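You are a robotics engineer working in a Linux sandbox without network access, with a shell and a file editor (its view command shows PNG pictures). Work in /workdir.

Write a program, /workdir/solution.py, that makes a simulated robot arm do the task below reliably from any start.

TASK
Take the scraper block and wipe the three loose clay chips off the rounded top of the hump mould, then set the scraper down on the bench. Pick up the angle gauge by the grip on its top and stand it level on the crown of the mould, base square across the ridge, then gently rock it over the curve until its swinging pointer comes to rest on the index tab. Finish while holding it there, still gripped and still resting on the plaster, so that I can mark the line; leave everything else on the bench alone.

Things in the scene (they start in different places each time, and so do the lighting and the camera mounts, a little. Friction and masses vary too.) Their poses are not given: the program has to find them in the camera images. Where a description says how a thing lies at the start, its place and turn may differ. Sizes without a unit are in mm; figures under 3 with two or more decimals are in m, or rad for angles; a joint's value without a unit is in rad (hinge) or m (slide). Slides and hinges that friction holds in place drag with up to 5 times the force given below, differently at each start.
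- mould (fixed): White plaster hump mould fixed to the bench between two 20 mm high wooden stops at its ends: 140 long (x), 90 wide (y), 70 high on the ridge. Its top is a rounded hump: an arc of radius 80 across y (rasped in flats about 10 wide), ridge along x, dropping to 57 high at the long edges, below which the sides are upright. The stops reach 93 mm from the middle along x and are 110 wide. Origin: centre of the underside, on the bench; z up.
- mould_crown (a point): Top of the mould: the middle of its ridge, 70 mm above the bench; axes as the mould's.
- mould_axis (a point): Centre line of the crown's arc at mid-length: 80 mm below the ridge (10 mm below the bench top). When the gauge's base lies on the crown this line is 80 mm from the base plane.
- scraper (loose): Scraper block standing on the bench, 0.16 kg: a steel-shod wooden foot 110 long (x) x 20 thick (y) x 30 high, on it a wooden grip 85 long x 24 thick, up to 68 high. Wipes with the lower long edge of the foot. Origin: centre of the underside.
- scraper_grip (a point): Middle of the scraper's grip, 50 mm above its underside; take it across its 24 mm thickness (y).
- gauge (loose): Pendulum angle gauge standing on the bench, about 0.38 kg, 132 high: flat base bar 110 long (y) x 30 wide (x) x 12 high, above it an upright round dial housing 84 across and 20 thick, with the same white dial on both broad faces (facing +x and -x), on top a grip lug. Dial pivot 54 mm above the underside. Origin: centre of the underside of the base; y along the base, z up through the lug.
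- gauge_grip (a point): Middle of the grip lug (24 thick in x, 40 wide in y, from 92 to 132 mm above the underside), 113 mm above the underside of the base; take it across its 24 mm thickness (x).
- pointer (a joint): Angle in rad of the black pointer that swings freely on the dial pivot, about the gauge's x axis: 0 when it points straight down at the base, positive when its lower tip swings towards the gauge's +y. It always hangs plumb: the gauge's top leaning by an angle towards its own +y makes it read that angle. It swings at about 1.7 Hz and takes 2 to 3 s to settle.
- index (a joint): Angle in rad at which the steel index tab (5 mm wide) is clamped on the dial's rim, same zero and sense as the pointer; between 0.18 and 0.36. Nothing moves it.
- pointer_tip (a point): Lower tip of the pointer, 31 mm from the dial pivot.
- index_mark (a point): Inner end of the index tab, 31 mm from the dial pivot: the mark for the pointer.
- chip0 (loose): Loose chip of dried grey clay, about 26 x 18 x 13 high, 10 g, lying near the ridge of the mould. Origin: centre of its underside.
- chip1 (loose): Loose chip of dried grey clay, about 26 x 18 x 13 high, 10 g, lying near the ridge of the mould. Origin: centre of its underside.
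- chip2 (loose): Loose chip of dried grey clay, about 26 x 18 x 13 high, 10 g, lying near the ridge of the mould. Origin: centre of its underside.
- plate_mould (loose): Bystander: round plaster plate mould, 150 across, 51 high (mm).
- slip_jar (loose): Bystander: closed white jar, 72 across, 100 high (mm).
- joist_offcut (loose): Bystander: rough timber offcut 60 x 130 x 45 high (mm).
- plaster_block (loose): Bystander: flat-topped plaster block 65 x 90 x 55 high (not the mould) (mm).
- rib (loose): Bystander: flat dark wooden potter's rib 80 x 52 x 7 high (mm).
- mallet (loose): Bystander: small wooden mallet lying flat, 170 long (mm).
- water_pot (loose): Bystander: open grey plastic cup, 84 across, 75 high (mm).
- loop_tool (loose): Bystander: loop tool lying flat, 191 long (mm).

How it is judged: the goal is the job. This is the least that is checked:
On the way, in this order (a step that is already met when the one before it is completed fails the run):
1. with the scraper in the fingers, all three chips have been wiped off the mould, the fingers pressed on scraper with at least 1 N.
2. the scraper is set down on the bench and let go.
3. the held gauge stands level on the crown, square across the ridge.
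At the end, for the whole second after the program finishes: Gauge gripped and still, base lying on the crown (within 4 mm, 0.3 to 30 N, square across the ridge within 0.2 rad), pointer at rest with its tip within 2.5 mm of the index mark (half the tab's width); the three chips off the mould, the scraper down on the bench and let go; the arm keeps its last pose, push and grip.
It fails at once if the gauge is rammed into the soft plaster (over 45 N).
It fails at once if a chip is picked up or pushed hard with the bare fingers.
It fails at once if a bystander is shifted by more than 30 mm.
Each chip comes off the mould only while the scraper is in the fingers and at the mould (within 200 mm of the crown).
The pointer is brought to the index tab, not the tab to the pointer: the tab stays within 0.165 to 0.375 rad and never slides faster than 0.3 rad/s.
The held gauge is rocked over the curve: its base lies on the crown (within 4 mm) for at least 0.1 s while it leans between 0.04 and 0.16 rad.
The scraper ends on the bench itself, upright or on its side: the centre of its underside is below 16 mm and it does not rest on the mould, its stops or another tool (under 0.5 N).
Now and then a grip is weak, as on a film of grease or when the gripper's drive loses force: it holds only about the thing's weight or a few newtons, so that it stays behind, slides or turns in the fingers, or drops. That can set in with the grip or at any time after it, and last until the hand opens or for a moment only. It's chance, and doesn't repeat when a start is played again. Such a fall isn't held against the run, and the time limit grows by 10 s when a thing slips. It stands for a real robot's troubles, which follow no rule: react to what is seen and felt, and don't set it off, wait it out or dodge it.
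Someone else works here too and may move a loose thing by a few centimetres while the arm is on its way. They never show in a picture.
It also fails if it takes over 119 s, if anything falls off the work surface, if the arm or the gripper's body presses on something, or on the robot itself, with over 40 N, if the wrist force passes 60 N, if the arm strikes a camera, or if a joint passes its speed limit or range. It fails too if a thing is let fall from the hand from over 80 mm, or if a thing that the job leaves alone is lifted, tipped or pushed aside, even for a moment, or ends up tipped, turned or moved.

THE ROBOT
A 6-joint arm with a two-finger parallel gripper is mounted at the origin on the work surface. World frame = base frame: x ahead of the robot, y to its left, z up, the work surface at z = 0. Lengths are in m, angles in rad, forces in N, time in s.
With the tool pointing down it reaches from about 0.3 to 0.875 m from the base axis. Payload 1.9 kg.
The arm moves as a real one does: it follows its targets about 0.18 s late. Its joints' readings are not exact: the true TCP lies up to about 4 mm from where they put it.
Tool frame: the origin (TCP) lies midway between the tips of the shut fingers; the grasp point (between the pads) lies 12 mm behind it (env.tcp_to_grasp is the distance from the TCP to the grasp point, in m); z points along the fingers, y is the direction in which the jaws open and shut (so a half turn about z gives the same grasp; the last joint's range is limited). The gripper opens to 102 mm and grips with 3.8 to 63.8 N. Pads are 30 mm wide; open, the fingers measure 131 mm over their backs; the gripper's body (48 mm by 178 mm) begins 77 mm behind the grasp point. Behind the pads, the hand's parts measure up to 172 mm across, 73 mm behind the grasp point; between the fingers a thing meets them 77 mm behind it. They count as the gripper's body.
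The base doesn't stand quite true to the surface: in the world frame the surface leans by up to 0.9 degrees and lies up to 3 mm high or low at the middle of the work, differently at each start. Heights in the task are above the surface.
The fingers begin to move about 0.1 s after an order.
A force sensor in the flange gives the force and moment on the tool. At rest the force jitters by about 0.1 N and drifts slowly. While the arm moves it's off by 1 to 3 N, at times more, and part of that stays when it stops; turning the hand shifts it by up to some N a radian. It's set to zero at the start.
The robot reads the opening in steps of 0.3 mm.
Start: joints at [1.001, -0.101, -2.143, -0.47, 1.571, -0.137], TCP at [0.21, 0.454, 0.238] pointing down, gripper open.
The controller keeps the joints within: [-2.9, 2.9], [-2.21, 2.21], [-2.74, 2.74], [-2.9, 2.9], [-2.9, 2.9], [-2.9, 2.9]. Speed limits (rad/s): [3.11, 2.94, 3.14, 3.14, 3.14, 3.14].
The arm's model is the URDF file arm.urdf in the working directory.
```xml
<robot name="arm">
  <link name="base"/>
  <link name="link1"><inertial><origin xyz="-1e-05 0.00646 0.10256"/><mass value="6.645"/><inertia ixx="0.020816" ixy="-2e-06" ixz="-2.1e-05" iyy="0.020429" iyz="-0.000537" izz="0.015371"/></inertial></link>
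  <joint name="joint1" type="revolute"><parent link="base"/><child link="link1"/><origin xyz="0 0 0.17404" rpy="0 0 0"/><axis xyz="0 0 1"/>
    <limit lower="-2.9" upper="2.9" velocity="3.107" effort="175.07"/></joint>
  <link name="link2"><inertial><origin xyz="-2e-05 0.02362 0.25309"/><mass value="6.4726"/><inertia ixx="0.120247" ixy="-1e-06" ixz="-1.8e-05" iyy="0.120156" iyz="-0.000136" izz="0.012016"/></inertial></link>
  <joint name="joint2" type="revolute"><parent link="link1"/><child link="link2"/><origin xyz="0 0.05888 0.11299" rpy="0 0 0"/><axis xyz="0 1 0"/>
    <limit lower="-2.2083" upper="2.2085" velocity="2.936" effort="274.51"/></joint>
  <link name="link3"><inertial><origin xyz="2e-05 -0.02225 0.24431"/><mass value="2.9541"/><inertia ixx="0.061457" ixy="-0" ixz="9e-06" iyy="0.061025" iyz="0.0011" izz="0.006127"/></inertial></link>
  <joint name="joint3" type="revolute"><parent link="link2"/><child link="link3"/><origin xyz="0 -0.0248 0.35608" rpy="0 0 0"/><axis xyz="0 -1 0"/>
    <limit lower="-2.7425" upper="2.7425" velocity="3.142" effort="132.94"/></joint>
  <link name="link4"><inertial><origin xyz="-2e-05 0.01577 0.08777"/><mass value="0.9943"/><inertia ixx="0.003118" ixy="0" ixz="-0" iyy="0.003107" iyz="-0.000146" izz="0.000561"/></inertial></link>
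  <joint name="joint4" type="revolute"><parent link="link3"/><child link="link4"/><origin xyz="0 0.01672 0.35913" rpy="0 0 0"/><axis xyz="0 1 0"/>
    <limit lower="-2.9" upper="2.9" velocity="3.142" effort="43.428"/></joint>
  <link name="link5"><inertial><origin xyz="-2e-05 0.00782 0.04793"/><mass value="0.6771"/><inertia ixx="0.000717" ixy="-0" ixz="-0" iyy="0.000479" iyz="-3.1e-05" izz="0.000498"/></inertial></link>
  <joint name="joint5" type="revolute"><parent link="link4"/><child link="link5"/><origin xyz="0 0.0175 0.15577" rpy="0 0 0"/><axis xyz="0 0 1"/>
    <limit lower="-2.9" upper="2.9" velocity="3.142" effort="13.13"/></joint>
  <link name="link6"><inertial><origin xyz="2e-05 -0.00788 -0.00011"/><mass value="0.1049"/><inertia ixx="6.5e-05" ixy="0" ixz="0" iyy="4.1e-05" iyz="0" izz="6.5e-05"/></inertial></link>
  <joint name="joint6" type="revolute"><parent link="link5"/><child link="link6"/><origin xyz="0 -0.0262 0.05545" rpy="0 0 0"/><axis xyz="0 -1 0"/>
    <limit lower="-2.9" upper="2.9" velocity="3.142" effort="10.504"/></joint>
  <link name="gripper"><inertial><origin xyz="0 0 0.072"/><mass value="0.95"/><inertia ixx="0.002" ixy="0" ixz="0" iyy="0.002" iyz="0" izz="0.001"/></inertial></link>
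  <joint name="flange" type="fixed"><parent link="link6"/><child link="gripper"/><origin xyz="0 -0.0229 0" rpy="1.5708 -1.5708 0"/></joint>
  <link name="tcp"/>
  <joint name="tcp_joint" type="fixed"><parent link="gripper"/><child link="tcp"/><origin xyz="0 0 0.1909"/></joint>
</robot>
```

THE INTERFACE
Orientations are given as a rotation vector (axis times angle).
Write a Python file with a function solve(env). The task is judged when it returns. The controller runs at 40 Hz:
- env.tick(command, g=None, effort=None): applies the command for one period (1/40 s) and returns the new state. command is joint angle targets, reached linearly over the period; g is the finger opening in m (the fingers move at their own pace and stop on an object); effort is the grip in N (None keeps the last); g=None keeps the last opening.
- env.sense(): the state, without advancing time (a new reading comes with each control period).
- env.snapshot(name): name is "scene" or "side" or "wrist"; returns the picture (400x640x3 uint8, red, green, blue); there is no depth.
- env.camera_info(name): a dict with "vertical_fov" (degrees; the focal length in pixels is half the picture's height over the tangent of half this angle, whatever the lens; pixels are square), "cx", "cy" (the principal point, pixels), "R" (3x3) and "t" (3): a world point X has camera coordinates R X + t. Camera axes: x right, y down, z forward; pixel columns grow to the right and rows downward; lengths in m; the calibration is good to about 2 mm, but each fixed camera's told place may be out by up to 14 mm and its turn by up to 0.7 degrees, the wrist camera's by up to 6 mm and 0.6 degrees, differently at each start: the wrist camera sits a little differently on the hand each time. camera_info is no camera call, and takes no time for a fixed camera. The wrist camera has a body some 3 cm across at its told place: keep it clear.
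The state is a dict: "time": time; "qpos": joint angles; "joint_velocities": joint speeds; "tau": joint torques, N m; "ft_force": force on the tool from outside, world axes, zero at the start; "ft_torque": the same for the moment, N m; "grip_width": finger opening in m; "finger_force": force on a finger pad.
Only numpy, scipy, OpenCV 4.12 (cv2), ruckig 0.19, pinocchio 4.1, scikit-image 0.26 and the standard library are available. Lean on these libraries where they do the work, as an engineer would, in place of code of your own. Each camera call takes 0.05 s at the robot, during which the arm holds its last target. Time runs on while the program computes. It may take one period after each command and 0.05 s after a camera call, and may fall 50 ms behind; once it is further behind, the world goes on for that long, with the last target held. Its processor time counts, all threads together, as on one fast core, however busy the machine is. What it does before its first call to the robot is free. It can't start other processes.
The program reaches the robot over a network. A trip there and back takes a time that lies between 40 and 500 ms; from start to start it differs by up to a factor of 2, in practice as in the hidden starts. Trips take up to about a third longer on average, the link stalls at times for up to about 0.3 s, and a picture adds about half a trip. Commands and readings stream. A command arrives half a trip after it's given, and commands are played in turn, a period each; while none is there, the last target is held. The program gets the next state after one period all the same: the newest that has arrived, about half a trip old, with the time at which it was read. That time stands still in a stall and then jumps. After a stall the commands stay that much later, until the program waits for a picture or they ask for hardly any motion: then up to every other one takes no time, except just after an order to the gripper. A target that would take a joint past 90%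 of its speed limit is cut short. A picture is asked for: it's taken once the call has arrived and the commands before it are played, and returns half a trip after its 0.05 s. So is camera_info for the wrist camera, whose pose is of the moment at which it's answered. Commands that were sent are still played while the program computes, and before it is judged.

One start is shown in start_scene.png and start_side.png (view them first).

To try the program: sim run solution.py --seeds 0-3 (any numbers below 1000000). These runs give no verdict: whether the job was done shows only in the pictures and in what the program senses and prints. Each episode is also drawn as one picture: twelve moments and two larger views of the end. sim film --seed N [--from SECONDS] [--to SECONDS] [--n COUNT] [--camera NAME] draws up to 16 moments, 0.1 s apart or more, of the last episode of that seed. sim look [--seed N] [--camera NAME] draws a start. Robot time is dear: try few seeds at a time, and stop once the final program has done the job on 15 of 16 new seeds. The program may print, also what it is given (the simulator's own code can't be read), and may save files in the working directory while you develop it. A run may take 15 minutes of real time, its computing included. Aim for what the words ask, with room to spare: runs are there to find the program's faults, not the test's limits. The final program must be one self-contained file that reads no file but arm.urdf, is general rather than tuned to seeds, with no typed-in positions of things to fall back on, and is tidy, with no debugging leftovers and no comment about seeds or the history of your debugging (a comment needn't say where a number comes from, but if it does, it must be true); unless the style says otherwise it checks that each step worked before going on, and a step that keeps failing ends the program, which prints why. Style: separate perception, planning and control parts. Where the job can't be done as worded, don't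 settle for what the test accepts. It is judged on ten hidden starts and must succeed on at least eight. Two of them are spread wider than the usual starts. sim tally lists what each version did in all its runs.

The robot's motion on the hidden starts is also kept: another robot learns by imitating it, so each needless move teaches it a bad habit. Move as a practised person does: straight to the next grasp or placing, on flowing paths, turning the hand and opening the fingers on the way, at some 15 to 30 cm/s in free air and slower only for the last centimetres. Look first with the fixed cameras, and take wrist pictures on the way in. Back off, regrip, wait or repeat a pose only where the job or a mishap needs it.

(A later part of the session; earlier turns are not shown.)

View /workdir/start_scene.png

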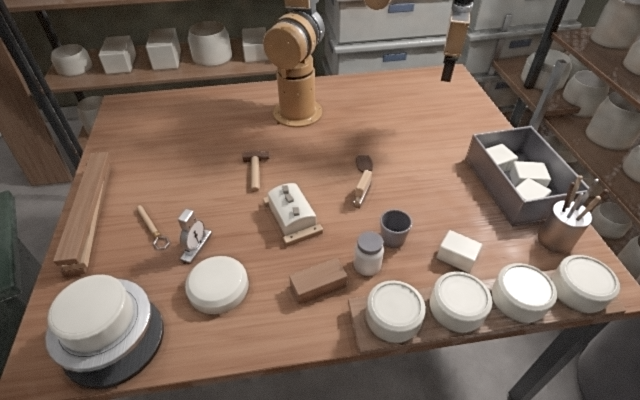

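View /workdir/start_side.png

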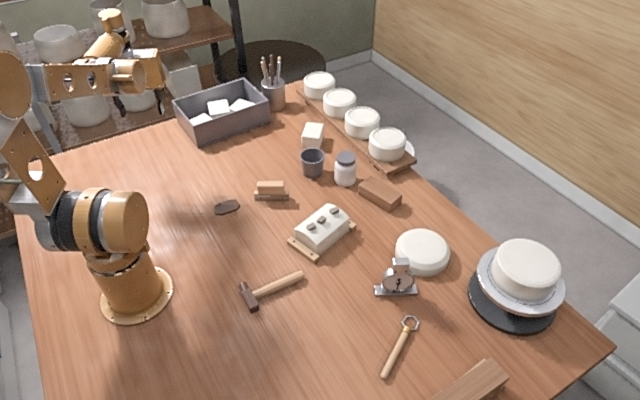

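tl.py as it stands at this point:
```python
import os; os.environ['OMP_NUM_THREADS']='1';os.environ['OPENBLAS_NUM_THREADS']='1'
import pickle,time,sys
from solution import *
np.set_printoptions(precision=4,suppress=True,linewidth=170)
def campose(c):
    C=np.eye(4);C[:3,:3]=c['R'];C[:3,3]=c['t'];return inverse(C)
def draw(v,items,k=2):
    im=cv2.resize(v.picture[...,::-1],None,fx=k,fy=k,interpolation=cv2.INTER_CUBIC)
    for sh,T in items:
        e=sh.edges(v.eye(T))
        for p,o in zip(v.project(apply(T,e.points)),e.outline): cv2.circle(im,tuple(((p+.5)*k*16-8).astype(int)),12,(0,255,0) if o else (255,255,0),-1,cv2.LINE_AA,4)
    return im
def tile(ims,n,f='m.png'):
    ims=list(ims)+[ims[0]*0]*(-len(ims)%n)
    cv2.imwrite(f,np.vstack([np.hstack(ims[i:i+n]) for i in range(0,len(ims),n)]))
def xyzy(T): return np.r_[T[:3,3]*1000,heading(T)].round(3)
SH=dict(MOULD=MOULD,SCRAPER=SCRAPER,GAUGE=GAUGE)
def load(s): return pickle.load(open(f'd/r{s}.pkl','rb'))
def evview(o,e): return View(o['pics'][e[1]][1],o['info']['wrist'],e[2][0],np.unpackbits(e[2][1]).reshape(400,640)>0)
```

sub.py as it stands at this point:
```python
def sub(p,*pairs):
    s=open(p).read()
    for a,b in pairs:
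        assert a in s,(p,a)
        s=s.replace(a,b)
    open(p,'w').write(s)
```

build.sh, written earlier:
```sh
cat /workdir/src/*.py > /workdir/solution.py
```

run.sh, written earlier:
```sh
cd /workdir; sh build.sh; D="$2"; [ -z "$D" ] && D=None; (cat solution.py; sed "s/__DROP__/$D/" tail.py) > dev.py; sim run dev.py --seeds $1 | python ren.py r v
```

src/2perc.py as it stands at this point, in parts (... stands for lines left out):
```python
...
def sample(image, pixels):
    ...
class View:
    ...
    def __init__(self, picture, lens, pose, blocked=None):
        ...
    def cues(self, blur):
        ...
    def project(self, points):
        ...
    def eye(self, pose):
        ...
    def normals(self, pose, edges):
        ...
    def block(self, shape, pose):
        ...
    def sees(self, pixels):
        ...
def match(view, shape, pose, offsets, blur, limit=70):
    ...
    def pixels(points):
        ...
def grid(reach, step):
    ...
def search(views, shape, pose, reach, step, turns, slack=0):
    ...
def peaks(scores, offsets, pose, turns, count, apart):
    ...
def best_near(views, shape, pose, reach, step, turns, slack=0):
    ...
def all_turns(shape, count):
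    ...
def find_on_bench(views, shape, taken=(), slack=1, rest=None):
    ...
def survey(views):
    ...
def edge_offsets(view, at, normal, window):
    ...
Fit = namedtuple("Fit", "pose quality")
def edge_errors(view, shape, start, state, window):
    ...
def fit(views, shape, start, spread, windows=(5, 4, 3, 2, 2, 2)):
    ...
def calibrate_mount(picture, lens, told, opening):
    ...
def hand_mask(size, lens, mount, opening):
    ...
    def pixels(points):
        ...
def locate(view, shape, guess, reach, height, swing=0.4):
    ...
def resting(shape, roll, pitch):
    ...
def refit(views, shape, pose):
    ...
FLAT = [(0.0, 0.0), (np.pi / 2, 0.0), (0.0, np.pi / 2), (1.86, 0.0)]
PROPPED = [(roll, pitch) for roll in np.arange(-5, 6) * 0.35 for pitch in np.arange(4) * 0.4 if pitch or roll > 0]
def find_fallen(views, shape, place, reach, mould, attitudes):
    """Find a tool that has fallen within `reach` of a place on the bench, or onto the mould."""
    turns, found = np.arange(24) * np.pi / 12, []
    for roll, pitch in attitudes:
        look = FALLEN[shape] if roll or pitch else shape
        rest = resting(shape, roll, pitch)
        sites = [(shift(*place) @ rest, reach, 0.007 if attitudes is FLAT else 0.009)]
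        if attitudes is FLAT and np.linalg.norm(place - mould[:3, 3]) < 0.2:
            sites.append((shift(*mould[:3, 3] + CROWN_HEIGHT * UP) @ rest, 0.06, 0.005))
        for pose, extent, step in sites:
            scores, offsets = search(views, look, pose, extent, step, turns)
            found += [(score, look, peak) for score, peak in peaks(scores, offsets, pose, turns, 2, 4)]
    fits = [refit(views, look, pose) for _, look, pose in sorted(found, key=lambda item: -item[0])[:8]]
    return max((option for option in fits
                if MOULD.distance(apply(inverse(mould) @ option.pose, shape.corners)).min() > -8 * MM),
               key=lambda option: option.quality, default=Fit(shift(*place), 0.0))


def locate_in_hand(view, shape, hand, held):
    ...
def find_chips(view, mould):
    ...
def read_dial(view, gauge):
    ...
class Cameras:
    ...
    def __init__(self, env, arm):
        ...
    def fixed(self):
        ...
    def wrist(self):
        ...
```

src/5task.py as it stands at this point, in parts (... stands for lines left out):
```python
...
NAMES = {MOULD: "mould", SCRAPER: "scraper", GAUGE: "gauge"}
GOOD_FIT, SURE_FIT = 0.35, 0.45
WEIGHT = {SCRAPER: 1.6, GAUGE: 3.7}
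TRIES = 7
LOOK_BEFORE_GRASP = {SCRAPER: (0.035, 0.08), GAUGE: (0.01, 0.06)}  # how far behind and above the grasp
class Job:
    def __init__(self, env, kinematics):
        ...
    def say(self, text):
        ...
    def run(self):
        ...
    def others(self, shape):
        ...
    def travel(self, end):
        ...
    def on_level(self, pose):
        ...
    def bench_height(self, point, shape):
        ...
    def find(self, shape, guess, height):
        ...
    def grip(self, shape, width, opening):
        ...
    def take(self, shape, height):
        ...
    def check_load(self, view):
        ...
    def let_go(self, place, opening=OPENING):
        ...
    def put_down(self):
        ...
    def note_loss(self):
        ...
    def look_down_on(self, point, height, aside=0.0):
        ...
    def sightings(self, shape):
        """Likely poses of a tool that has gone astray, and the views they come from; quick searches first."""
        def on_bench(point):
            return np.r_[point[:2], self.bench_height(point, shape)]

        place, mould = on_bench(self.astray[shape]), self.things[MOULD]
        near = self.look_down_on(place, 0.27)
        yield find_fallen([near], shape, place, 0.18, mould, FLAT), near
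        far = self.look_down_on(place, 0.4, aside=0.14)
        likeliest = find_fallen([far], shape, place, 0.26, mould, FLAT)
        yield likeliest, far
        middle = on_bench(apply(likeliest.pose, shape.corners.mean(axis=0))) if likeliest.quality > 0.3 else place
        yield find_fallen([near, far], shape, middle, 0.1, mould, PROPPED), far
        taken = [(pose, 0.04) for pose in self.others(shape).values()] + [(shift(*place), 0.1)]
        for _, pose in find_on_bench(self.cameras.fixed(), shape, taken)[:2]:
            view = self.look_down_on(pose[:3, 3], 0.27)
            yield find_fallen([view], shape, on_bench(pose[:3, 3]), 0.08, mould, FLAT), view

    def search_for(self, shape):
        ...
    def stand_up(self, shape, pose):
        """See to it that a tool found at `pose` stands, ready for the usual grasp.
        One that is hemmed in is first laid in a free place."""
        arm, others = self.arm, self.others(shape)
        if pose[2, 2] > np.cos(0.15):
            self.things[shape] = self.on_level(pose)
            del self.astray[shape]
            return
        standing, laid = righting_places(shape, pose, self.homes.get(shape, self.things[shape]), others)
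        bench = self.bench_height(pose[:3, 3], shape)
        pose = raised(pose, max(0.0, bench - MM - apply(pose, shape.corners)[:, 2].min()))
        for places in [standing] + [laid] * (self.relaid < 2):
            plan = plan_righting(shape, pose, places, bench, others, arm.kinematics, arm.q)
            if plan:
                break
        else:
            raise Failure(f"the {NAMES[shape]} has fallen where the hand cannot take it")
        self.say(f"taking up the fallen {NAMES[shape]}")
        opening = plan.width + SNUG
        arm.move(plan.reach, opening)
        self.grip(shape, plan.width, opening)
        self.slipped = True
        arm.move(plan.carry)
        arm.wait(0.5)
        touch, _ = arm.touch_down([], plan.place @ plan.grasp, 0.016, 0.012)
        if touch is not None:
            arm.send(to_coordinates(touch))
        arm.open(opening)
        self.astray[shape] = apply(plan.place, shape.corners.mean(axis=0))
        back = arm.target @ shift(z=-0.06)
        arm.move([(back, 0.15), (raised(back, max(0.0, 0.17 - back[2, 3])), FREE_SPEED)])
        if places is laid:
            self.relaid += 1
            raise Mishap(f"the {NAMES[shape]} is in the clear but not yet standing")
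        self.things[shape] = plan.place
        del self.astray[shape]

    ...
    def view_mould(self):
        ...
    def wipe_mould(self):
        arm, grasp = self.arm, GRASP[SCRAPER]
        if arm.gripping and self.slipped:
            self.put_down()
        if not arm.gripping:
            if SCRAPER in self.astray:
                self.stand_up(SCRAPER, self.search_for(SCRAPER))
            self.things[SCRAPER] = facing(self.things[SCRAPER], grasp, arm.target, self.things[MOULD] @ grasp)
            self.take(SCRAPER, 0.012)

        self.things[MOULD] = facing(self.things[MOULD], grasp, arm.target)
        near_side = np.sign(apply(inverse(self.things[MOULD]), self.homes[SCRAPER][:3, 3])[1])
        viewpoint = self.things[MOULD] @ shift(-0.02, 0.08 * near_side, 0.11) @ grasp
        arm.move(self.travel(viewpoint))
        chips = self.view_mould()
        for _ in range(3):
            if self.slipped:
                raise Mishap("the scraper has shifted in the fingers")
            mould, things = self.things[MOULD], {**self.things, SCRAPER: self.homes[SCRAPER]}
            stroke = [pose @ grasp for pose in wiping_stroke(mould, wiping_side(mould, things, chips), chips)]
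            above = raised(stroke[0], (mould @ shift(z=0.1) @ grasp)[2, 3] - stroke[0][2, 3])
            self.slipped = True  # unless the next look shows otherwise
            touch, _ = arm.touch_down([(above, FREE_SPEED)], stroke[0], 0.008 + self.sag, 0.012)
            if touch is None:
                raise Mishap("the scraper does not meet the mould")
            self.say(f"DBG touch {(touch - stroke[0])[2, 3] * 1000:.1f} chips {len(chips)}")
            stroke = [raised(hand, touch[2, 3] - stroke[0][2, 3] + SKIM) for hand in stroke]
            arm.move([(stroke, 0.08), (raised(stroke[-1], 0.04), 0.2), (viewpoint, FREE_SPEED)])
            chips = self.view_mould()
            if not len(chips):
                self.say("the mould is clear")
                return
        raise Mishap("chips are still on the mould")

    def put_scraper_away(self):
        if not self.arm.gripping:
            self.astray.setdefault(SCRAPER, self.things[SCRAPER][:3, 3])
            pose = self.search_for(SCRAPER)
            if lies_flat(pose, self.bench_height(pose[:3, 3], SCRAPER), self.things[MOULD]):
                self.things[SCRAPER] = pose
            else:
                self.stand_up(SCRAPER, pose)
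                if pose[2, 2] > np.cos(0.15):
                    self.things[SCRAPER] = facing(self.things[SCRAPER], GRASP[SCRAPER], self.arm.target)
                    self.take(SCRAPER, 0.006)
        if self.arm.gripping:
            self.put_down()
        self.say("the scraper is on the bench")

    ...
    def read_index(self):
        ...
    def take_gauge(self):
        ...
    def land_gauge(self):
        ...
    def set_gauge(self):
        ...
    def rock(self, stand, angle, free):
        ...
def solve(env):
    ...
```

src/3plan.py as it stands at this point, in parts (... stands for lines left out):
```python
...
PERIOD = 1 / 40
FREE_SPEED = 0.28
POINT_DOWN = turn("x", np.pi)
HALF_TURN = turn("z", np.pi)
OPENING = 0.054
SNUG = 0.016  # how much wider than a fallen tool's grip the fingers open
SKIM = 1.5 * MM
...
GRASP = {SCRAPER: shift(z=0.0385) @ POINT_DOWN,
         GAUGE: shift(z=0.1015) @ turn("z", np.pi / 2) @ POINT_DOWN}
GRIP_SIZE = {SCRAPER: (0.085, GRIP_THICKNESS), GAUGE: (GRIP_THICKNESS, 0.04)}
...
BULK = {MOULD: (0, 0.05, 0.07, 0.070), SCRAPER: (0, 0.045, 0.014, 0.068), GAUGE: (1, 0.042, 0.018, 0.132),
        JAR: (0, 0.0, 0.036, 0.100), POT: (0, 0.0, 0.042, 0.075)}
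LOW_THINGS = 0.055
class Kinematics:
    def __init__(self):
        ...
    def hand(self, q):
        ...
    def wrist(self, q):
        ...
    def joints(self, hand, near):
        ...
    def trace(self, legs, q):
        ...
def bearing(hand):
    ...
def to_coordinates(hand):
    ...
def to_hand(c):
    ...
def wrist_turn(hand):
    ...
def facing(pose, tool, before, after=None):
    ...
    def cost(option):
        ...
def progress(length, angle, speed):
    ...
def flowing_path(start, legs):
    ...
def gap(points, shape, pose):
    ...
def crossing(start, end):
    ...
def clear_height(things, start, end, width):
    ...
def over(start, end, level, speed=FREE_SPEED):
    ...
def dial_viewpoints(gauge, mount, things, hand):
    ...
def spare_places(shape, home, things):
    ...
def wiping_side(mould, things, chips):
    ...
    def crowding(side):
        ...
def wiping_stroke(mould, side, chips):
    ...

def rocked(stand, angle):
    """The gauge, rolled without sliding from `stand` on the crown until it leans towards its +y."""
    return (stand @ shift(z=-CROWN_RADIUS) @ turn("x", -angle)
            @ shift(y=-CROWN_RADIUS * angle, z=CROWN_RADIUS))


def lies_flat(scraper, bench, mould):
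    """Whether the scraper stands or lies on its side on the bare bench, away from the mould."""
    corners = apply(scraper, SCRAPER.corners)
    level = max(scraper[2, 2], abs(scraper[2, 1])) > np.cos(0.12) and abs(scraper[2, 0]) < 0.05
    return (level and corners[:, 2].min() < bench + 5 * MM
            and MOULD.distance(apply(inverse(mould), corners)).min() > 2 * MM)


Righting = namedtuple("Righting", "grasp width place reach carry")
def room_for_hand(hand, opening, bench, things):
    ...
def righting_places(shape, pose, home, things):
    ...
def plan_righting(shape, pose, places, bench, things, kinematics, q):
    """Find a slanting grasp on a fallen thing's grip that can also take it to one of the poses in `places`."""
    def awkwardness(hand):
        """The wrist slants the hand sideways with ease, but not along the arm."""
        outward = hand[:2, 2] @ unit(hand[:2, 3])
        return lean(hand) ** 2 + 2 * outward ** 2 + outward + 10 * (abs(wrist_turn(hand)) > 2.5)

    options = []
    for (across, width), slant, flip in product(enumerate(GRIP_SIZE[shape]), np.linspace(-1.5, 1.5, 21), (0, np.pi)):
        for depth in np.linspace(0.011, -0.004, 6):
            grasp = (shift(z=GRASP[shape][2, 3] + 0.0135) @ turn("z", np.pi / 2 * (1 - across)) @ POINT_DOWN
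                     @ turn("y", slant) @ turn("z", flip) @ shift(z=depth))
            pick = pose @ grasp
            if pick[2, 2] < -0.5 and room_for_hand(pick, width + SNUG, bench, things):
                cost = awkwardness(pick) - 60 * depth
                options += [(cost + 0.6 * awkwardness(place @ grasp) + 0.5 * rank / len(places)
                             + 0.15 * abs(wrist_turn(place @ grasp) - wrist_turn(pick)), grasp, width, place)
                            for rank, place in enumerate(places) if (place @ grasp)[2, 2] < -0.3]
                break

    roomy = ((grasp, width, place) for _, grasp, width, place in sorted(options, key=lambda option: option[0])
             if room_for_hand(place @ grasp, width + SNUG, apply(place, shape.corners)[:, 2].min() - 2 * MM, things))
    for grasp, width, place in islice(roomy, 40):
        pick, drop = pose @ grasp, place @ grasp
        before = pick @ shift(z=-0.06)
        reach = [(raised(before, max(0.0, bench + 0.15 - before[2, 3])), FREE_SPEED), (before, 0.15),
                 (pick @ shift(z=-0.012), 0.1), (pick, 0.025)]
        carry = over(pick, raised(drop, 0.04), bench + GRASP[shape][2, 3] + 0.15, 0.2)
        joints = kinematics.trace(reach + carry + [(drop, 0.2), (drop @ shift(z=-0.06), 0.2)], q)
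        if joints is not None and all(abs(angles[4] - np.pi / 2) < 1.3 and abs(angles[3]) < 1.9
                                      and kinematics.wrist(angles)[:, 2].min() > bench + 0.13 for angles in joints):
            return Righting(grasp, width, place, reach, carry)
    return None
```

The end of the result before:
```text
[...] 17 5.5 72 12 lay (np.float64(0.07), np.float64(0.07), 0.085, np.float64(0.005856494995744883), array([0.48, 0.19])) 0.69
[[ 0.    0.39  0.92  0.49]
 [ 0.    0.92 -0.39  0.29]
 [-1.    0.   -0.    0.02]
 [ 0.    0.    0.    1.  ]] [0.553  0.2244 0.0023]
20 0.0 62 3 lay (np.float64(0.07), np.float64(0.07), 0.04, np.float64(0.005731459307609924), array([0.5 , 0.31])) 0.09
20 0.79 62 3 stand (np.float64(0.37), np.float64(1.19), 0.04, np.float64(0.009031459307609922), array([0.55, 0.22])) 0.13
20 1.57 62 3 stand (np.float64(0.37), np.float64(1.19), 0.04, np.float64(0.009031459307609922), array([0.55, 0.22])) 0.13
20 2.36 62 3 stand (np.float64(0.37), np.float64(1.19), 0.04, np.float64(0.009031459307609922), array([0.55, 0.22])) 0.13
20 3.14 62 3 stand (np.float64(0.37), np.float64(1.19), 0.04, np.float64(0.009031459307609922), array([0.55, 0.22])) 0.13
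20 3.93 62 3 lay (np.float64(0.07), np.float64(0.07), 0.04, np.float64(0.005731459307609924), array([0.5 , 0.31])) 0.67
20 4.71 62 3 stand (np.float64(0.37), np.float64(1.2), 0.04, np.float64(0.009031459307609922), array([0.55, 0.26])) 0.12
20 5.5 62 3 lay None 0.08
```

```bash
cd /workdir && sh run.sh 17 '{1:1.3}'; sh run.sh 20 '{2:1.55}'
```

```text
seed 17: ran (16.42 s, 3.33 s of it while the program computed)
  peaks (forces smoothed over 0.04 s; joint_speed as a share of its limit): {'wrist_N': 6.8, 'joint_speed': 0.35}
  printed:
      5.7 s  DBG scraper [463.43 218.61   6.57  -0.63] q 0.61
    INJECT drop 8.9917
     10.2 s  wipe_mould: the load slipped out of the fingers
     12.0 s  DBG search q 0.73 [[0.976, 0.001, -0.216, 0.562], [-0.216, 0.002, -0.976, 0.114], [-0.001, 1.0, 0.003, 0.029]]
     14.4 s  DBG refit q 0.68 [[0.975, 0.096, -0.201, 0.562], [-0.218, 0.231, -0.948, 0.112], [-0.045, 0.968, 0.246, 0.019]]
    Stopped: the scraper has fallen where the hand cannot take it.
seed 17 drawn, picture: /workdir/pics/film_60_17.png
1 run
seed 20: ran (54.02 s, 10.99 s of it while the program computed)
  peaks (forces smoothed over 0.04 s; joint_speed as a share of its limit): {'wrist_N': 14.76, 'joint_speed': 0.54}; upsets: ['scraper was moved 26 mm at 6.4 s']
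  printed:
      7.7 s  DBG scraper [ 412.85 -270.35    3.94    0.65] q 0.68
     11.8 s  DBG in hand [0.107 0.736] -0.029
     11.8 s  DBG mould [ 522.61 -108.73    4.04    0.  ] [0.003 0.003] q 0.80
     14.7 s  DBG touch 0.4 chips 1261
     18.0 s  DBG in hand [0.056 1.209] -0.028
     18.0 s  DBG mould [ 521.94 -108.1     4.03    0.01] [0.005 0.005] q 0.80
     18.0 s  the mould is clear
     21.3 s  DBG put down 0.1
     21.7 s  the scraper is on the bench
     25.2 s  DBG gauge [553.6  224.07   1.81  -0.4 ] q 0.50
     25.2 s  DBG index -0.300 0.28
     27.0 s  DBG gauge [553.59 224.04   1.31  -0.39] q 0.66
    INJECT drop 30.3417
     31.7 s  set_gauge: the load slipped out of the fingers
     33.4 s  DBG search q 0.51 [[-0.912, -0.016, 0.411, 0.516], [0.409, 0.062, 0.91, -0.052], [-0.04, 0.998, -0.051, 0.129]]
     35.9 s  DBG refit q 0.00 [[-0.904, 0.0, 0.428, 0.523], [0.428, 0.0, 0.904, -0.054], [0.0, 1.0, -0.001, 0.122]]
     38.0 s  DBG search q 0.57 [[-0.994, 0.001, 0.105, 0.596], [-0.004, -1.0, -0.029, -0.109], [0.105, -0.029, 0.994, 0.012]]
     41.5 s  DBG refit q 0.00 [[-1.0, -0.01, -0.002, 0.603], [0.01, -1.0, -0.002, -0.109], [-0.002, -0.002, 1.0, 0.02]]
     41.5 s  DBG search q 0.39 [[0.912, 0.409, -0.006, 0.543], [-0.409, 0.912, 0.003, -0.013], [0.007, 0.0, 1.0, 0.017]]
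     49.2 s  DBG search q 0.41 [[0.665, -0.004, -0.747, 0.575], [-0.747, 0.006, -0.665, -0.429], [0.007, 1.0, 0.0, 0.061]]
     51.5 s  DBG search q 0.00 [[0.066, -0.001, -0.998, 0.864], [-0.998, -0.002, -0.066, -0.423], [-0.002, 1.0, -0.001, 0.069]]
    Stopped: the gauge cannot be found.
seed 20 drawn, picture: /workdir/pics/film_61_20.png
1 run
```

```bash
cd /workdir && cat show2.py; python - <<'EOF'
from tl import *
o=load(17);a=[p[1] for p in o['pics'][-3:]]
o=load(20);b=[p[1] for p in o['pics'] if p[2]['time']>31.7]
print([(p[0],round(p[2]['time'],1)) for p in o['pics']])
ims=a+b[:4]+b[-2:]
cv2.imwrite('m.png',cv2.cvtColor(np.vstack([np.hstack(ims[i:i+3]) for i in (0,3,6)]),cv2.COLOR_RGB2BGR))
EOF
```

View /workdir/m.png

```text
from tl import *
ims=[]
for s in sys.argv[1:]:
    o=load(s);seen={}
    for e in o['ev']:
        if e[0] in('find_fallen','refit'): seen[e[1]]=e
    for e in seen.values():
        im=draw(evview(o,e),[(SH[e[3][0]],e[5][0])],1)[:340];cv2.putText(im,f'{s} {e[0]} {e[5][1]:.2f}',(3,14),0,.5,(0,0,255));ims.append(im)
tile(ims,3)
[('wrist', 0.5), ('scene', 0.9), ('side', 1.3), ('wrist', 7.7), ('wrist', 11.8), ('wrist', 18.0), ('wrist', 25.2), ('wrist', 27.0), ('wrist', 31.7), ('wrist', 33.4), ('wrist', 35.9), ('wrist', 38.0), ('wrist', 41.5), ('scene', 45.4), ('side', 45.8), ('wrist', 49.2), ('wrist', 51.5), ('scene', 52.6)]
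```

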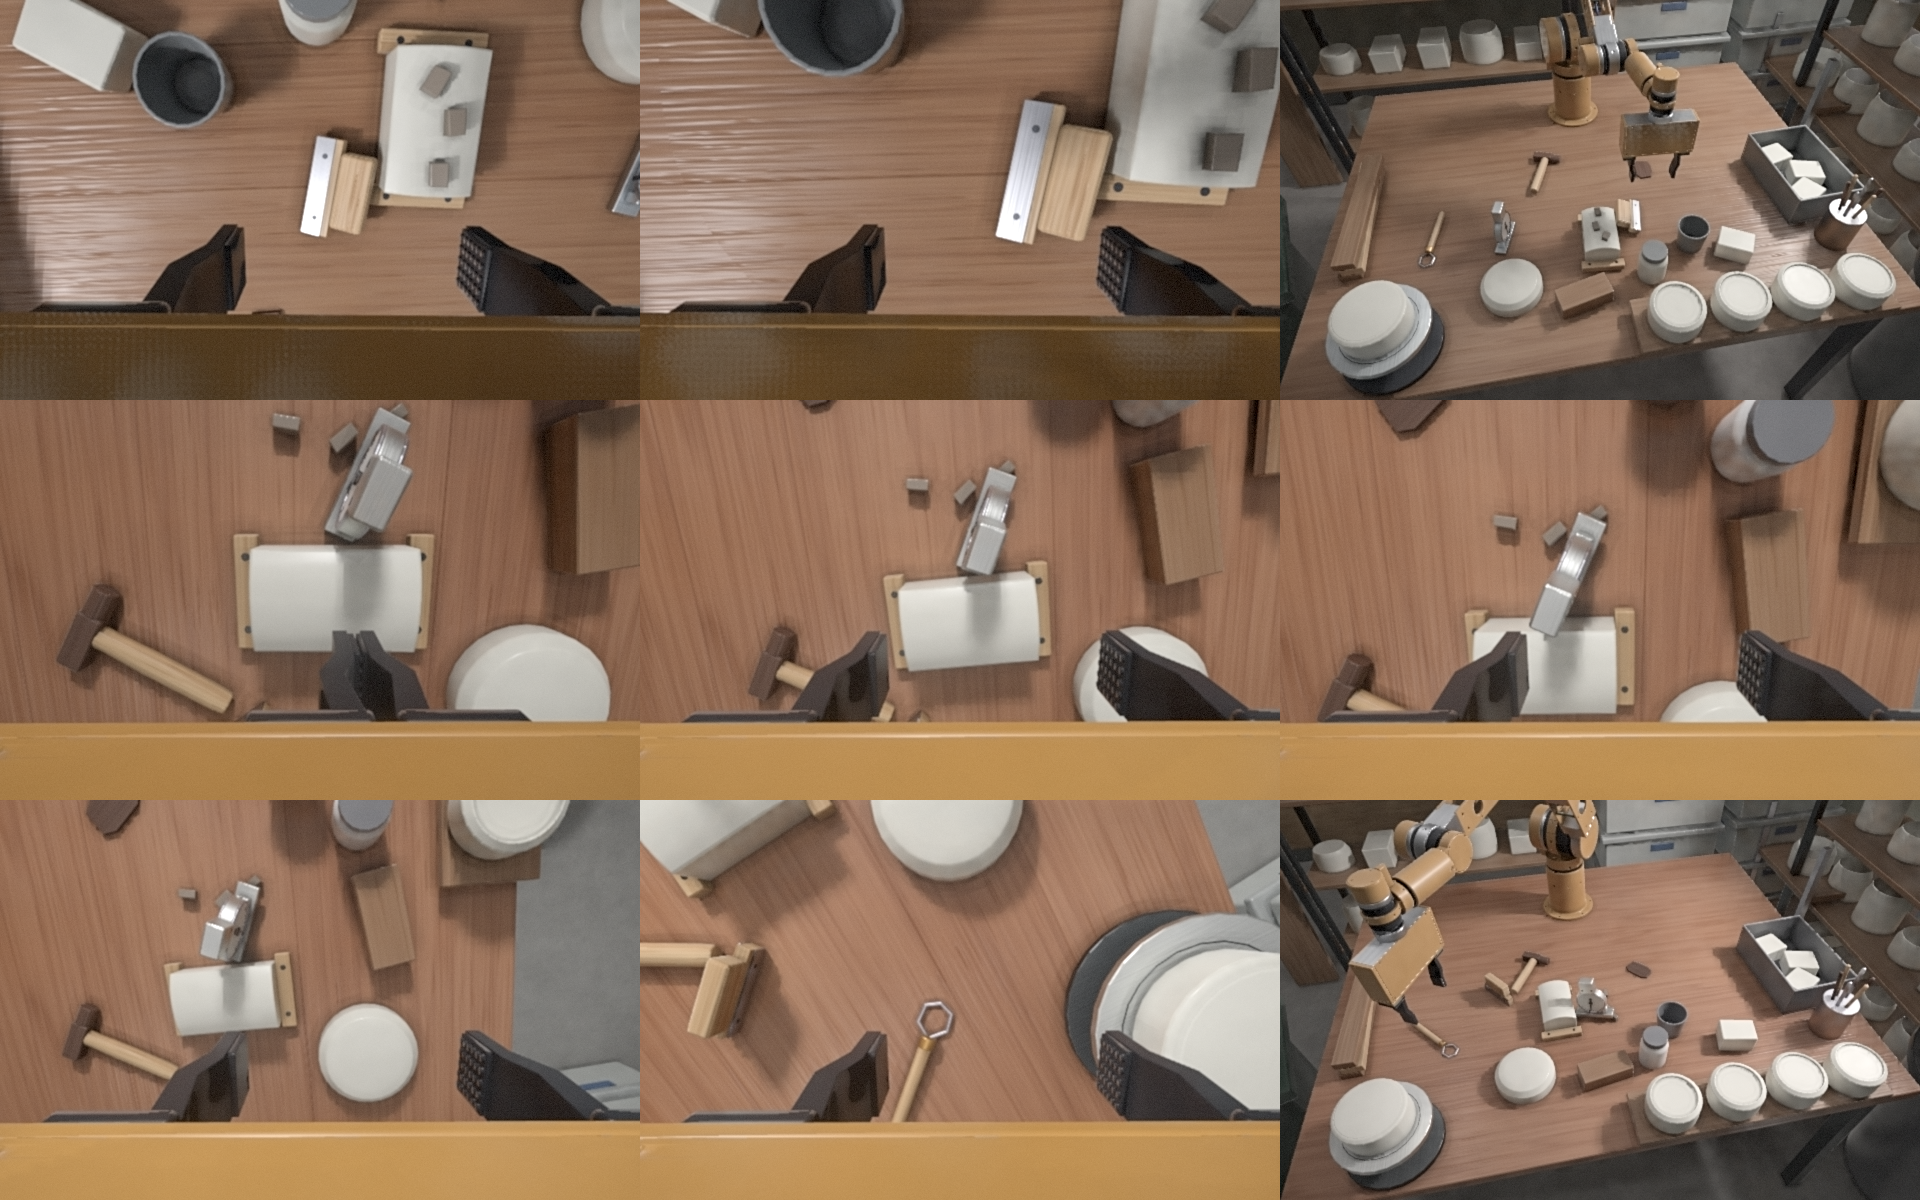

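```bash
cd /workdir && cat tl.py; cat > t16.py <<'EOF'
from tl import *
import time
o=load(20)
ev=[e for e in o['ev'] if e[0]=='find_fallen']
near,far=evview(o,ev[0]),evview(o,ev[1])
print(ev[2][3][1:3]);mould=ev[2][3][3]
P=ev[2][5][0]
ims=[]
for roll in (-0.35,-0.2,0,0.2,0.35):
  c=apply(P,GAUGE.corners.mean(0))
  S=shift(*c)@turn('z',heading(P))@turn('x',roll)@shift(*-GAUGE.corners.mean(0))
  for sh in (GAUGE,FALLEN[GAUGE]):
    r=refit([near,far],sh,S);print(roll,r.quality,r.pose[:3].round(3).tolist())
  ims+=[draw(near,[(GAUGE,r.pose)],1)[:340]]
tile(ims,3)
EOF
python t16.py
```

View /workdir/m.png

```text
import os; os.environ['OMP_NUM_THREADS']='1';os.environ['OPENBLAS_NUM_THREADS']='1'
import pickle,time,sys
from solution import *
np.set_printoptions(precision=4,suppress=True,linewidth=170)
def campose(c):
    C=np.eye(4);C[:3,:3]=c['R'];C[:3,3]=c['t'];return inverse(C)
def draw(v,items,k=2):
    im=cv2.resize(v.picture[...,::-1],None,fx=k,fy=k,interpolation=cv2.INTER_CUBIC)
    for sh,T in items:
        e=sh.edges(v.eye(T))
        for p,o in zip(v.project(apply(T,e.points)),e.outline): cv2.circle(im,tuple(((p+.5)*k*16-8).astype(int)),12,(0,255,0) if o else (255,255,0),-1,cv2.LINE_AA,4)
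    return im
def tile(ims,n,f='m.png'):
    ims=list(ims)+[ims[0]*0]*(-len(ims)%n)
    cv2.imwrite(f,np.vstack([np.hstack(ims[i:i+n]) for i in range(0,len(ims),n)]))
def xyzy(T): return np.r_[T[:3,3]*1000,heading(T)].round(3)
SH=dict(MOULD=MOULD,SCRAPER=SCRAPER,GAUGE=GAUGE)
def load(s): return pickle.load(open(f'd/r{s}.pkl','rb'))
def evview(o,e): return View(o['pics'][e[1]][1],o['info']['wrist'],e[2][0],np.unpackbits(e[2][1]).reshape(400,640)>0)
[array([ 0.6023, -0.1106,  0.0037]), 0.1]
-0.35 0.3627075648519756 [[0.913, 0.393, 0.108, 0.536], [-0.407, 0.864, 0.297, -0.029], [0.023, -0.315, 0.949, 0.018]]
-0.35 0.36559885977013973 [[0.913, 0.393, 0.108, 0.537], [-0.407, 0.864, 0.295, -0.029], [0.023, -0.313, 0.949, 0.018]]
-0.2 0.30482027586631605 [[0.953, 0.302, -0.002, 0.547], [-0.302, 0.953, 0.003, -0.006], [0.003, -0.003, 1.0, 0.011]]
-0.2 0.30482027586631605 [[0.953, 0.302, -0.002, 0.547], [-0.302, 0.953, 0.003, -0.006], [0.003, -0.003, 1.0, 0.011]]
0 0.39653023069433074 [[0.911, 0.412, -0.007, 0.544], [-0.412, 0.911, -0.002, -0.01], [0.006, 0.004, 1.0, 0.019]]
0 0.39653023069433074 [[0.911, 0.412, -0.007, 0.544], [-0.412, 0.911, -0.002, -0.01], [0.006, 0.004, 1.0, 0.019]]
0.2 0.5826786620879049 [[0.914, 0.399, -0.076, 0.547], [-0.406, 0.902, -0.148, -0.005], [0.009, 0.166, 0.986, 0.015]]
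0.2 0.5826786620879049 [[0.914, 0.399, -0.076, 0.547], [-0.406, 0.902, -0.148, -0.005], [0.009, 0.166, 0.986, 0.015]]
0.35 0.5420503277846285 [[0.913, 0.399, -0.09, 0.547], [-0.408, 0.898, -0.162, -0.004], [0.017, 0.184, 0.983, 0.016]]
0.35 0.5420503277846285 [[0.913, 0.399, -0.09, 0.547], [-0.408, 0.898, -0.162, -0.004], [0.017, 0.184, 0.983, 0.016]]
```

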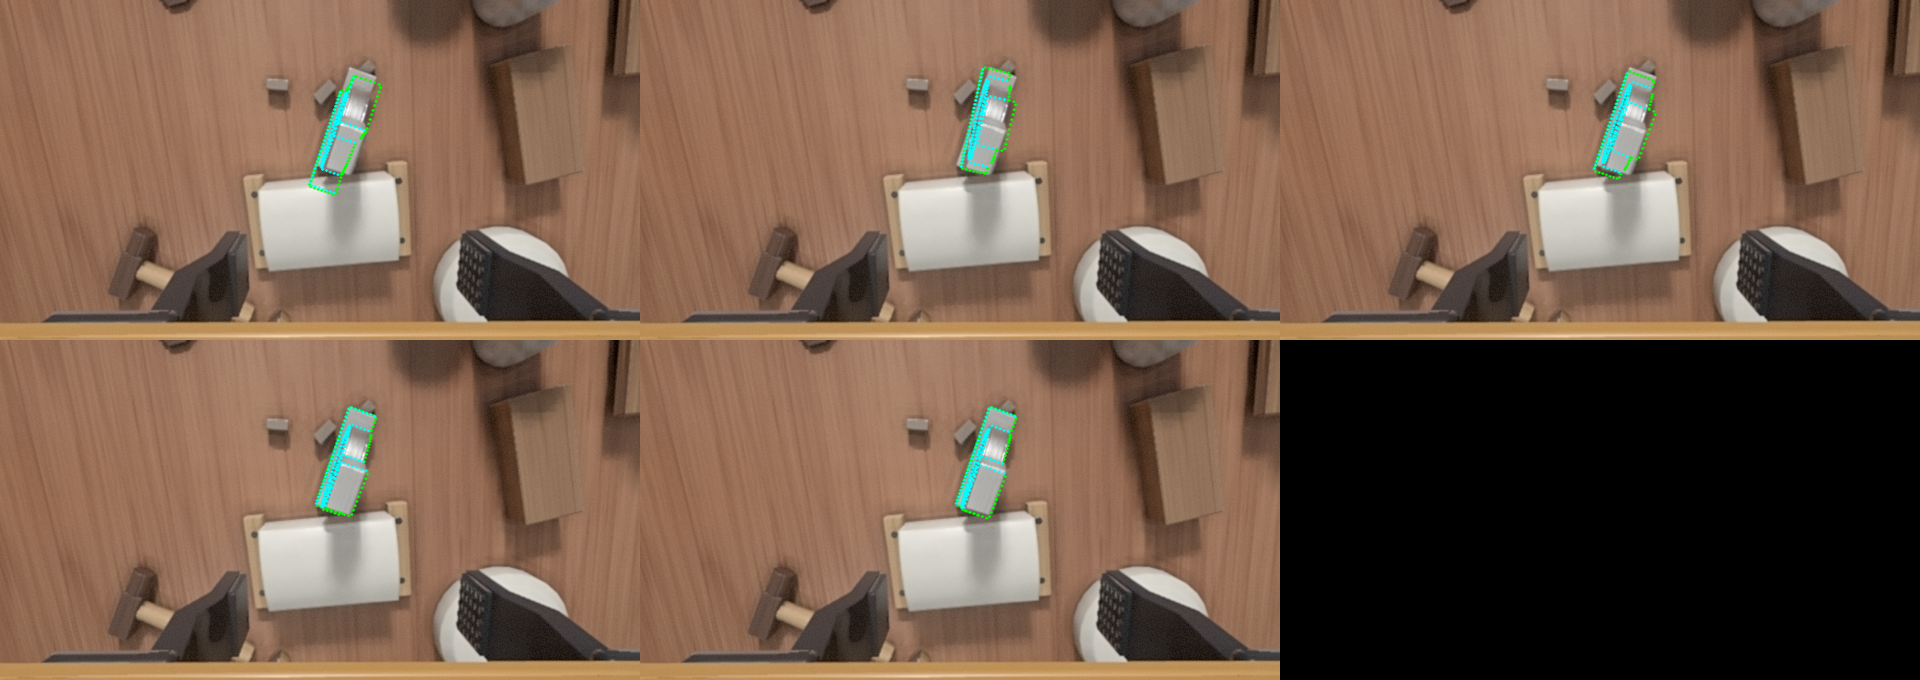

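```bash
cd /workdir && python - <<'EOF'
from sub import sub
sub('src/2perc.py',('''    fits = [refit(views, look, pose) for _, look, pose in sorted(found, key=lambda item: -item[0])[:8]]
    return max(''','''    fits = [refit(views, look, pose) for _, look, pose in sorted(found, key=lambda item: -item[0])[:8]]
    best, middle = max(fits, key=lambda option: option.quality).pose, shift(*shape.corners.mean(axis=0))
    fits += [refit(views, FALLEN[shape], best @ middle @ turn(axis, angle) @ inverse(middle))
             for axis, angle in product("xyz", (-0.22, 0.22))]
    return max('''))
sub('src/5task.py',('''        middle = on_bench(apply(likeliest.pose, shape.corners.mean(axis=0))) if likeliest.quality > 0.3 else place
        yield find_fallen([near, far], shape, middle, 0.1, mould, PROPPED), far
''','''        yield find_fallen([near, far], shape, place, 0.12, mould, PROPPED), far
        middle = on_bench(apply(likeliest.pose, shape.corners.mean(axis=0)))
        if np.linalg.norm(middle - place) > 0.08:
            yield find_fallen([near, far], shape, middle, 0.06, mould, PROPPED), far
'''),
('''        if pose[2, 2] > np.cos(0.15):
            self.things[shape] = self.on_level(pose)''','''        if stands(pose):
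            self.things[shape] = self.on_level(pose)'''),
('''                if pose[2, 2] > np.cos(0.15):
''','''                if stands(pose):
'''))
sub('src/3plan.py',('''def lies_flat(''','''def stands(pose):
    return pose[2, 2] > np.cos(0.07)


def lies_flat('''),
('''        for depth in np.linspace(0.011, -0.004, 6):
            grasp = (shift(z=GRASP[shape][2, 3] + 0.0135) @''','''        for depth, lower in product(np.linspace(0.011, -0.004, 6), (0.0, 0.008)):
            grasp = (shift(z=GRASP[shape][2, 3] + 0.0135 - lower) @'''))
EOF
sh build.sh; cat > t17.py <<'EOF'
from tl import *
K=Kinematics();s=17;sh=SCRAPER
o=load(s);vs=[View(p[1],o['info'][p[0]],campose(o['info'][p[0]])) for p in o['pics'][1:3]];th={k:v[0][1] for k,v in survey(vs).items()};th.pop(sh)
home=[e for e in o['ev'] if e[0]=='locate' and SH[e[3][0]] is sh][0][5][0];e=[e for e in o['ev'] if e[0]=='refit'][-1];q=o['pics'][e[1]][2]['qpos']
P=e[5][0];v=evview(o,e)
m=locate(evview(o,[x for x in o['ev'] if x[0]=='find_fallen'][0]),MOULD,th[MOULD],0.04,0.007,0.2);print(m.quality,(m.pose-th[MOULD])[:3,3])
tile([draw(v,[(sh,P),(MOULD,th[MOULD])],1),draw(v,[(MOULD,m.pose)],1)],2)
for M in (th[MOULD],m.pose):
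  th[MOULD]=M
  st,la=righting_places(sh,P,home,th)
  for pl in (st,la):
    p=plan_righting(sh,P,pl,0.005,th,K,q);print(p and (lean(P@p.grasp),p.grasp[:3,3]))
o=load(20)
ev=[e for e in o['ev'] if e[0]=='find_fallen']
near,far=evview(o,ev[0]),evview(o,ev[1]);t=time.time()
print(find_fallen([near],GAUGE,*ev[0][3][1:]),time.time()-t)
print(find_fallen([near,far],GAUGE,ev[0][3][1],0.12,ev[0][3][3],PROPPED),time.time()-t)
EOF
python t17.py
```

View /workdir/m.png

```text
0.8551992108283464 [ 0.0015 -0.003   0.0036]
(np.float64(0.2756132730759898), array([ 0.    , -0.0069,  0.04  ]))
None
(np.float64(0.2756132730759898), array([ 0.    , -0.0043,  0.0415]))
None
Fit(pose=array([[ 0.9105,  0.4134, -0.0091,  0.5446],
       [-0.4135,  0.9105, -0.0024, -0.0079],
       [ 0.0073,  0.006 ,  1.    ,  0.035 ],
       [ 0.    ,  0.    ,  0.    ,  1.    ]]), quality=np.float64(0.4888343224901304)) 1.247689962387085
Fit(pose=array([[ 0.9139,  0.3988, -0.0756,  0.5472],
       [-0.4058,  0.902 , -0.1476, -0.0046],
       [ 0.0093,  0.1655,  0.9862,  0.0156],
       [ 0.    ,  0.    ,  0.    ,  1.    ]]), quality=np.float64(0.5792856058452346)) 6.688236713409424
```

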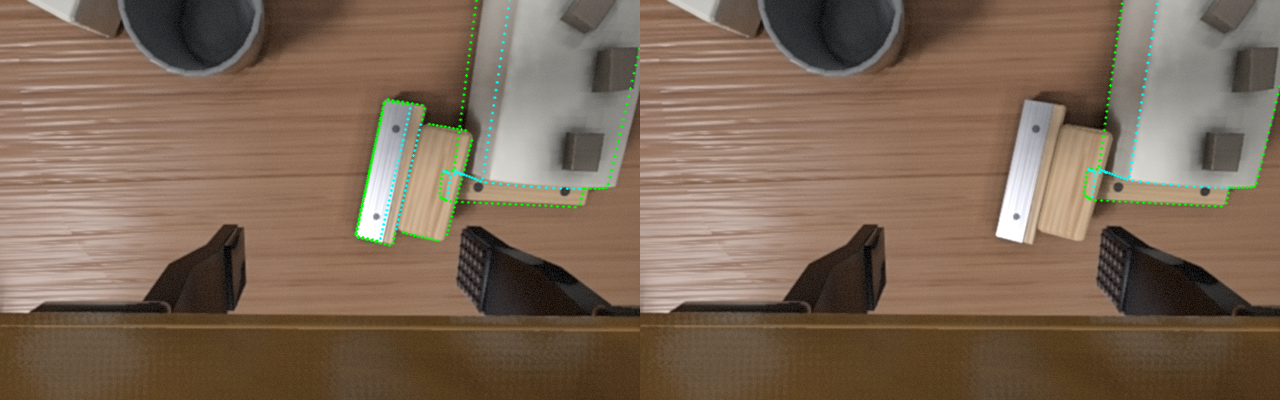

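```bash
cd /workdir && python - <<'EOF'
from sub import sub
sub('src/5task.py',('''        near = self.look_down_on(place, 0.27)
''','''        near = self.look_down_on(place, 0.27)
        if not self.mould_seen and np.linalg.norm(place - mould[:3, 3]) < 0.2:
            pose, quality = locate(near, MOULD, mould, 0.04, 0.007, 0.2)
            if quality > 0.6:
                mould = self.things[MOULD] = pose
'''),('''        self.slipped = True
        arm.move(plan.carry)''','''        self.held, self.slipped = inverse(plan.grasp), True
        arm.move(plan.carry)'''))
EOF
sh run.sh 17 '{1:1.3}'; sh run.sh 21 '{2:1.5}'
```

```text
seed 17: ran (86.21 s, 7.43 s of it while the program computed)
  peaks (forces smoothed over 0.04 s; joint_speed as a share of its limit): {'wrist_N': 19.74, 'joint_speed': 0.71}
  printed:
      5.9 s  DBG scraper [463.34 218.62   6.38  -0.63] q 0.61
    INJECT drop 9.1917
     10.3 s  wipe_mould: the load slipped out of the fingers
     12.1 s  DBG search q 0.66 [[-0.117, -0.057, -0.991, 0.61], [-0.218, -0.973, 0.082, 0.065], [-0.969, 0.226, 0.101, 0.065]]
     14.8 s  DBG refit q 0.44 [[-0.099, -0.054, -0.994, 0.611], [-0.219, -0.973, 0.075, 0.065], [-0.971, 0.225, 0.084, 0.066]]
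     17.0 s  DBG search q 0.77 [[0.944, 0.311, -0.108, 0.57], [-0.008, -0.306, -0.952, 0.115], [-0.329, 0.9, -0.286, 0.033]]
     20.6 s  DBG refit q 0.61 [[0.995, 0.0, -0.097, 0.57], [-0.097, -0.001, -0.995, 0.118], [-0.0, 1.0, -0.001, 0.019]]
     20.6 s  taking up the fallen scraper
     32.7 s  wipe_mould: the scraper is in the clear but not yet standing
     34.5 s  DBG search q 0.74 [[0.916, -0.001, 0.4, 0.45], [0.4, 0.003, -0.916, 0.251], [-0.0, 1.0, 0.003, 0.021]]
     37.0 s  DBG refit q 0.58 [[0.918, -0.001, 0.397, 0.452], [0.397, 0.003, -0.918, 0.251], [-0.0, 1.0, 0.003, 0.018]]
     37.0 s  taking up the fallen scraper
     53.4 s  DBG scraper [465.66 219.97   9.88   0.44] q 0.68
     57.8 s  DBG in hand [-0.096  4.651] -0.047
     57.8 s  DBG mould [625.1  -14.76   5.57  -0.09] [-0.001 -0.007] q 0.78
     60.2 s  DBG touch 3.8 chips 1484
     63.4 s  DBG in hand [-0.008  4.348] -0.049
     63.4 s  DBG mould [623.91 -14.53   5.16  -0.09] [ 0.    -0.006] q 0.76
     63.4 s  the mould is clear
     67.3 s  DBG put down -0.0
     67.8 s  the scraper is on the bench
     70.6 s  DBG gauge [ 564.65 -270.26    1.75   -1.88] q 0.54
     70.6 s  DBG index -0.340 0.65
     72.5 s  DBG gauge [ 565.34 -267.79    1.28   -1.83] q 0.64
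     76.9 s  DBG in hand [-1.078 -3.164] 0.001
     76.9 s  DBG weight 3.6
     76.9 s  DBG mould [-0.583  0.347 -1.081] q 0.79
     79.8 s  DBG touch -0.9
     84.2 s  DBG in hand [-0.888  0.398] -0.005
     84.4 s  DBG depth 0.4 force 8.1
     84.4 s  the gauge rests on the crown, leaning 0.34 rad; mark the line
seed 17 drawn, picture: /workdir/pics/film_62_17.png
1 run
seed 21: ran (62.87 s, 5.46 s of it while the program computed)
  peaks (forces smoothed over 0.04 s; joint_speed as a share of its limit): {'wrist_N': 10.72, 'joint_speed': 0.58}
  printed:
      7.3 s  DBG scraper [ 547.61 -215.72    5.84    0.45] q 0.71
     11.3 s  DBG in hand [0.353 0.856] -0.053
     11.3 s  DBG mould [637.76 -81.32   3.29  -0.26] [0.005 0.005] q 0.64
     14.1 s  DBG touch 1.1 chips 912
     17.3 s  DBG in hand [0.183 0.762] -0.051
     17.3 s  DBG mould [637.06 -80.42   2.93  -0.25] [0.011 0.009] q 0.67
     17.3 s  the mould is clear
     20.5 s  DBG put down -0.0
     20.8 s  the scraper is on the bench
     23.2 s  DBG gauge [447.82 184.94   3.27  -1.04] q 0.53
     23.2 s  DBG index 0.275 0.62
     25.5 s  DBG gauge [447.49 184.7    2.33  -1.03] q 0.71
    INJECT drop 28.775
     29.6 s  set_gauge: the load slipped out of the fingers
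     31.2 s  DBG search q 0.62 [[0.881, 0.467, 0.079, 0.584], [-0.47, 0.843, 0.263, 0.016], [0.056, -0.269, 0.962, 0.006]]
     33.9 s  DBG refit q 0.56 [[0.886, 0.459, 0.065, 0.584], [-0.46, 0.855, 0.238, 0.018], [0.053, -0.241, 0.969, 0.016]]
     33.9 s  taking up the fallen gauge
     47.7 s  DBG gauge [447.5  184.3    3.53  -3.13] q 0.55
     47.7 s  DBG index -0.265 0.45
     49.5 s  DBG gauge [447.33 183.54   3.05  -3.13] q 0.73
     54.0 s  DBG in hand [-0.762 -3.133] 0.001
     54.0 s  DBG weight 4.1
     54.0 s  DBG mould [-1.213  0.232  0.746] q 0.71
     56.6 s  DBG touch -0.1
     61.0 s  DBG in hand [-0.42  -2.922] -0.004
     61.1 s  DBG depth 0.4 force 8.1
     61.1 s  the gauge rests on the crown, leaning 0.26 rad; mark the line
seed 21 drawn, picture: /workdir/pics/film_63_21.png
1 run
```

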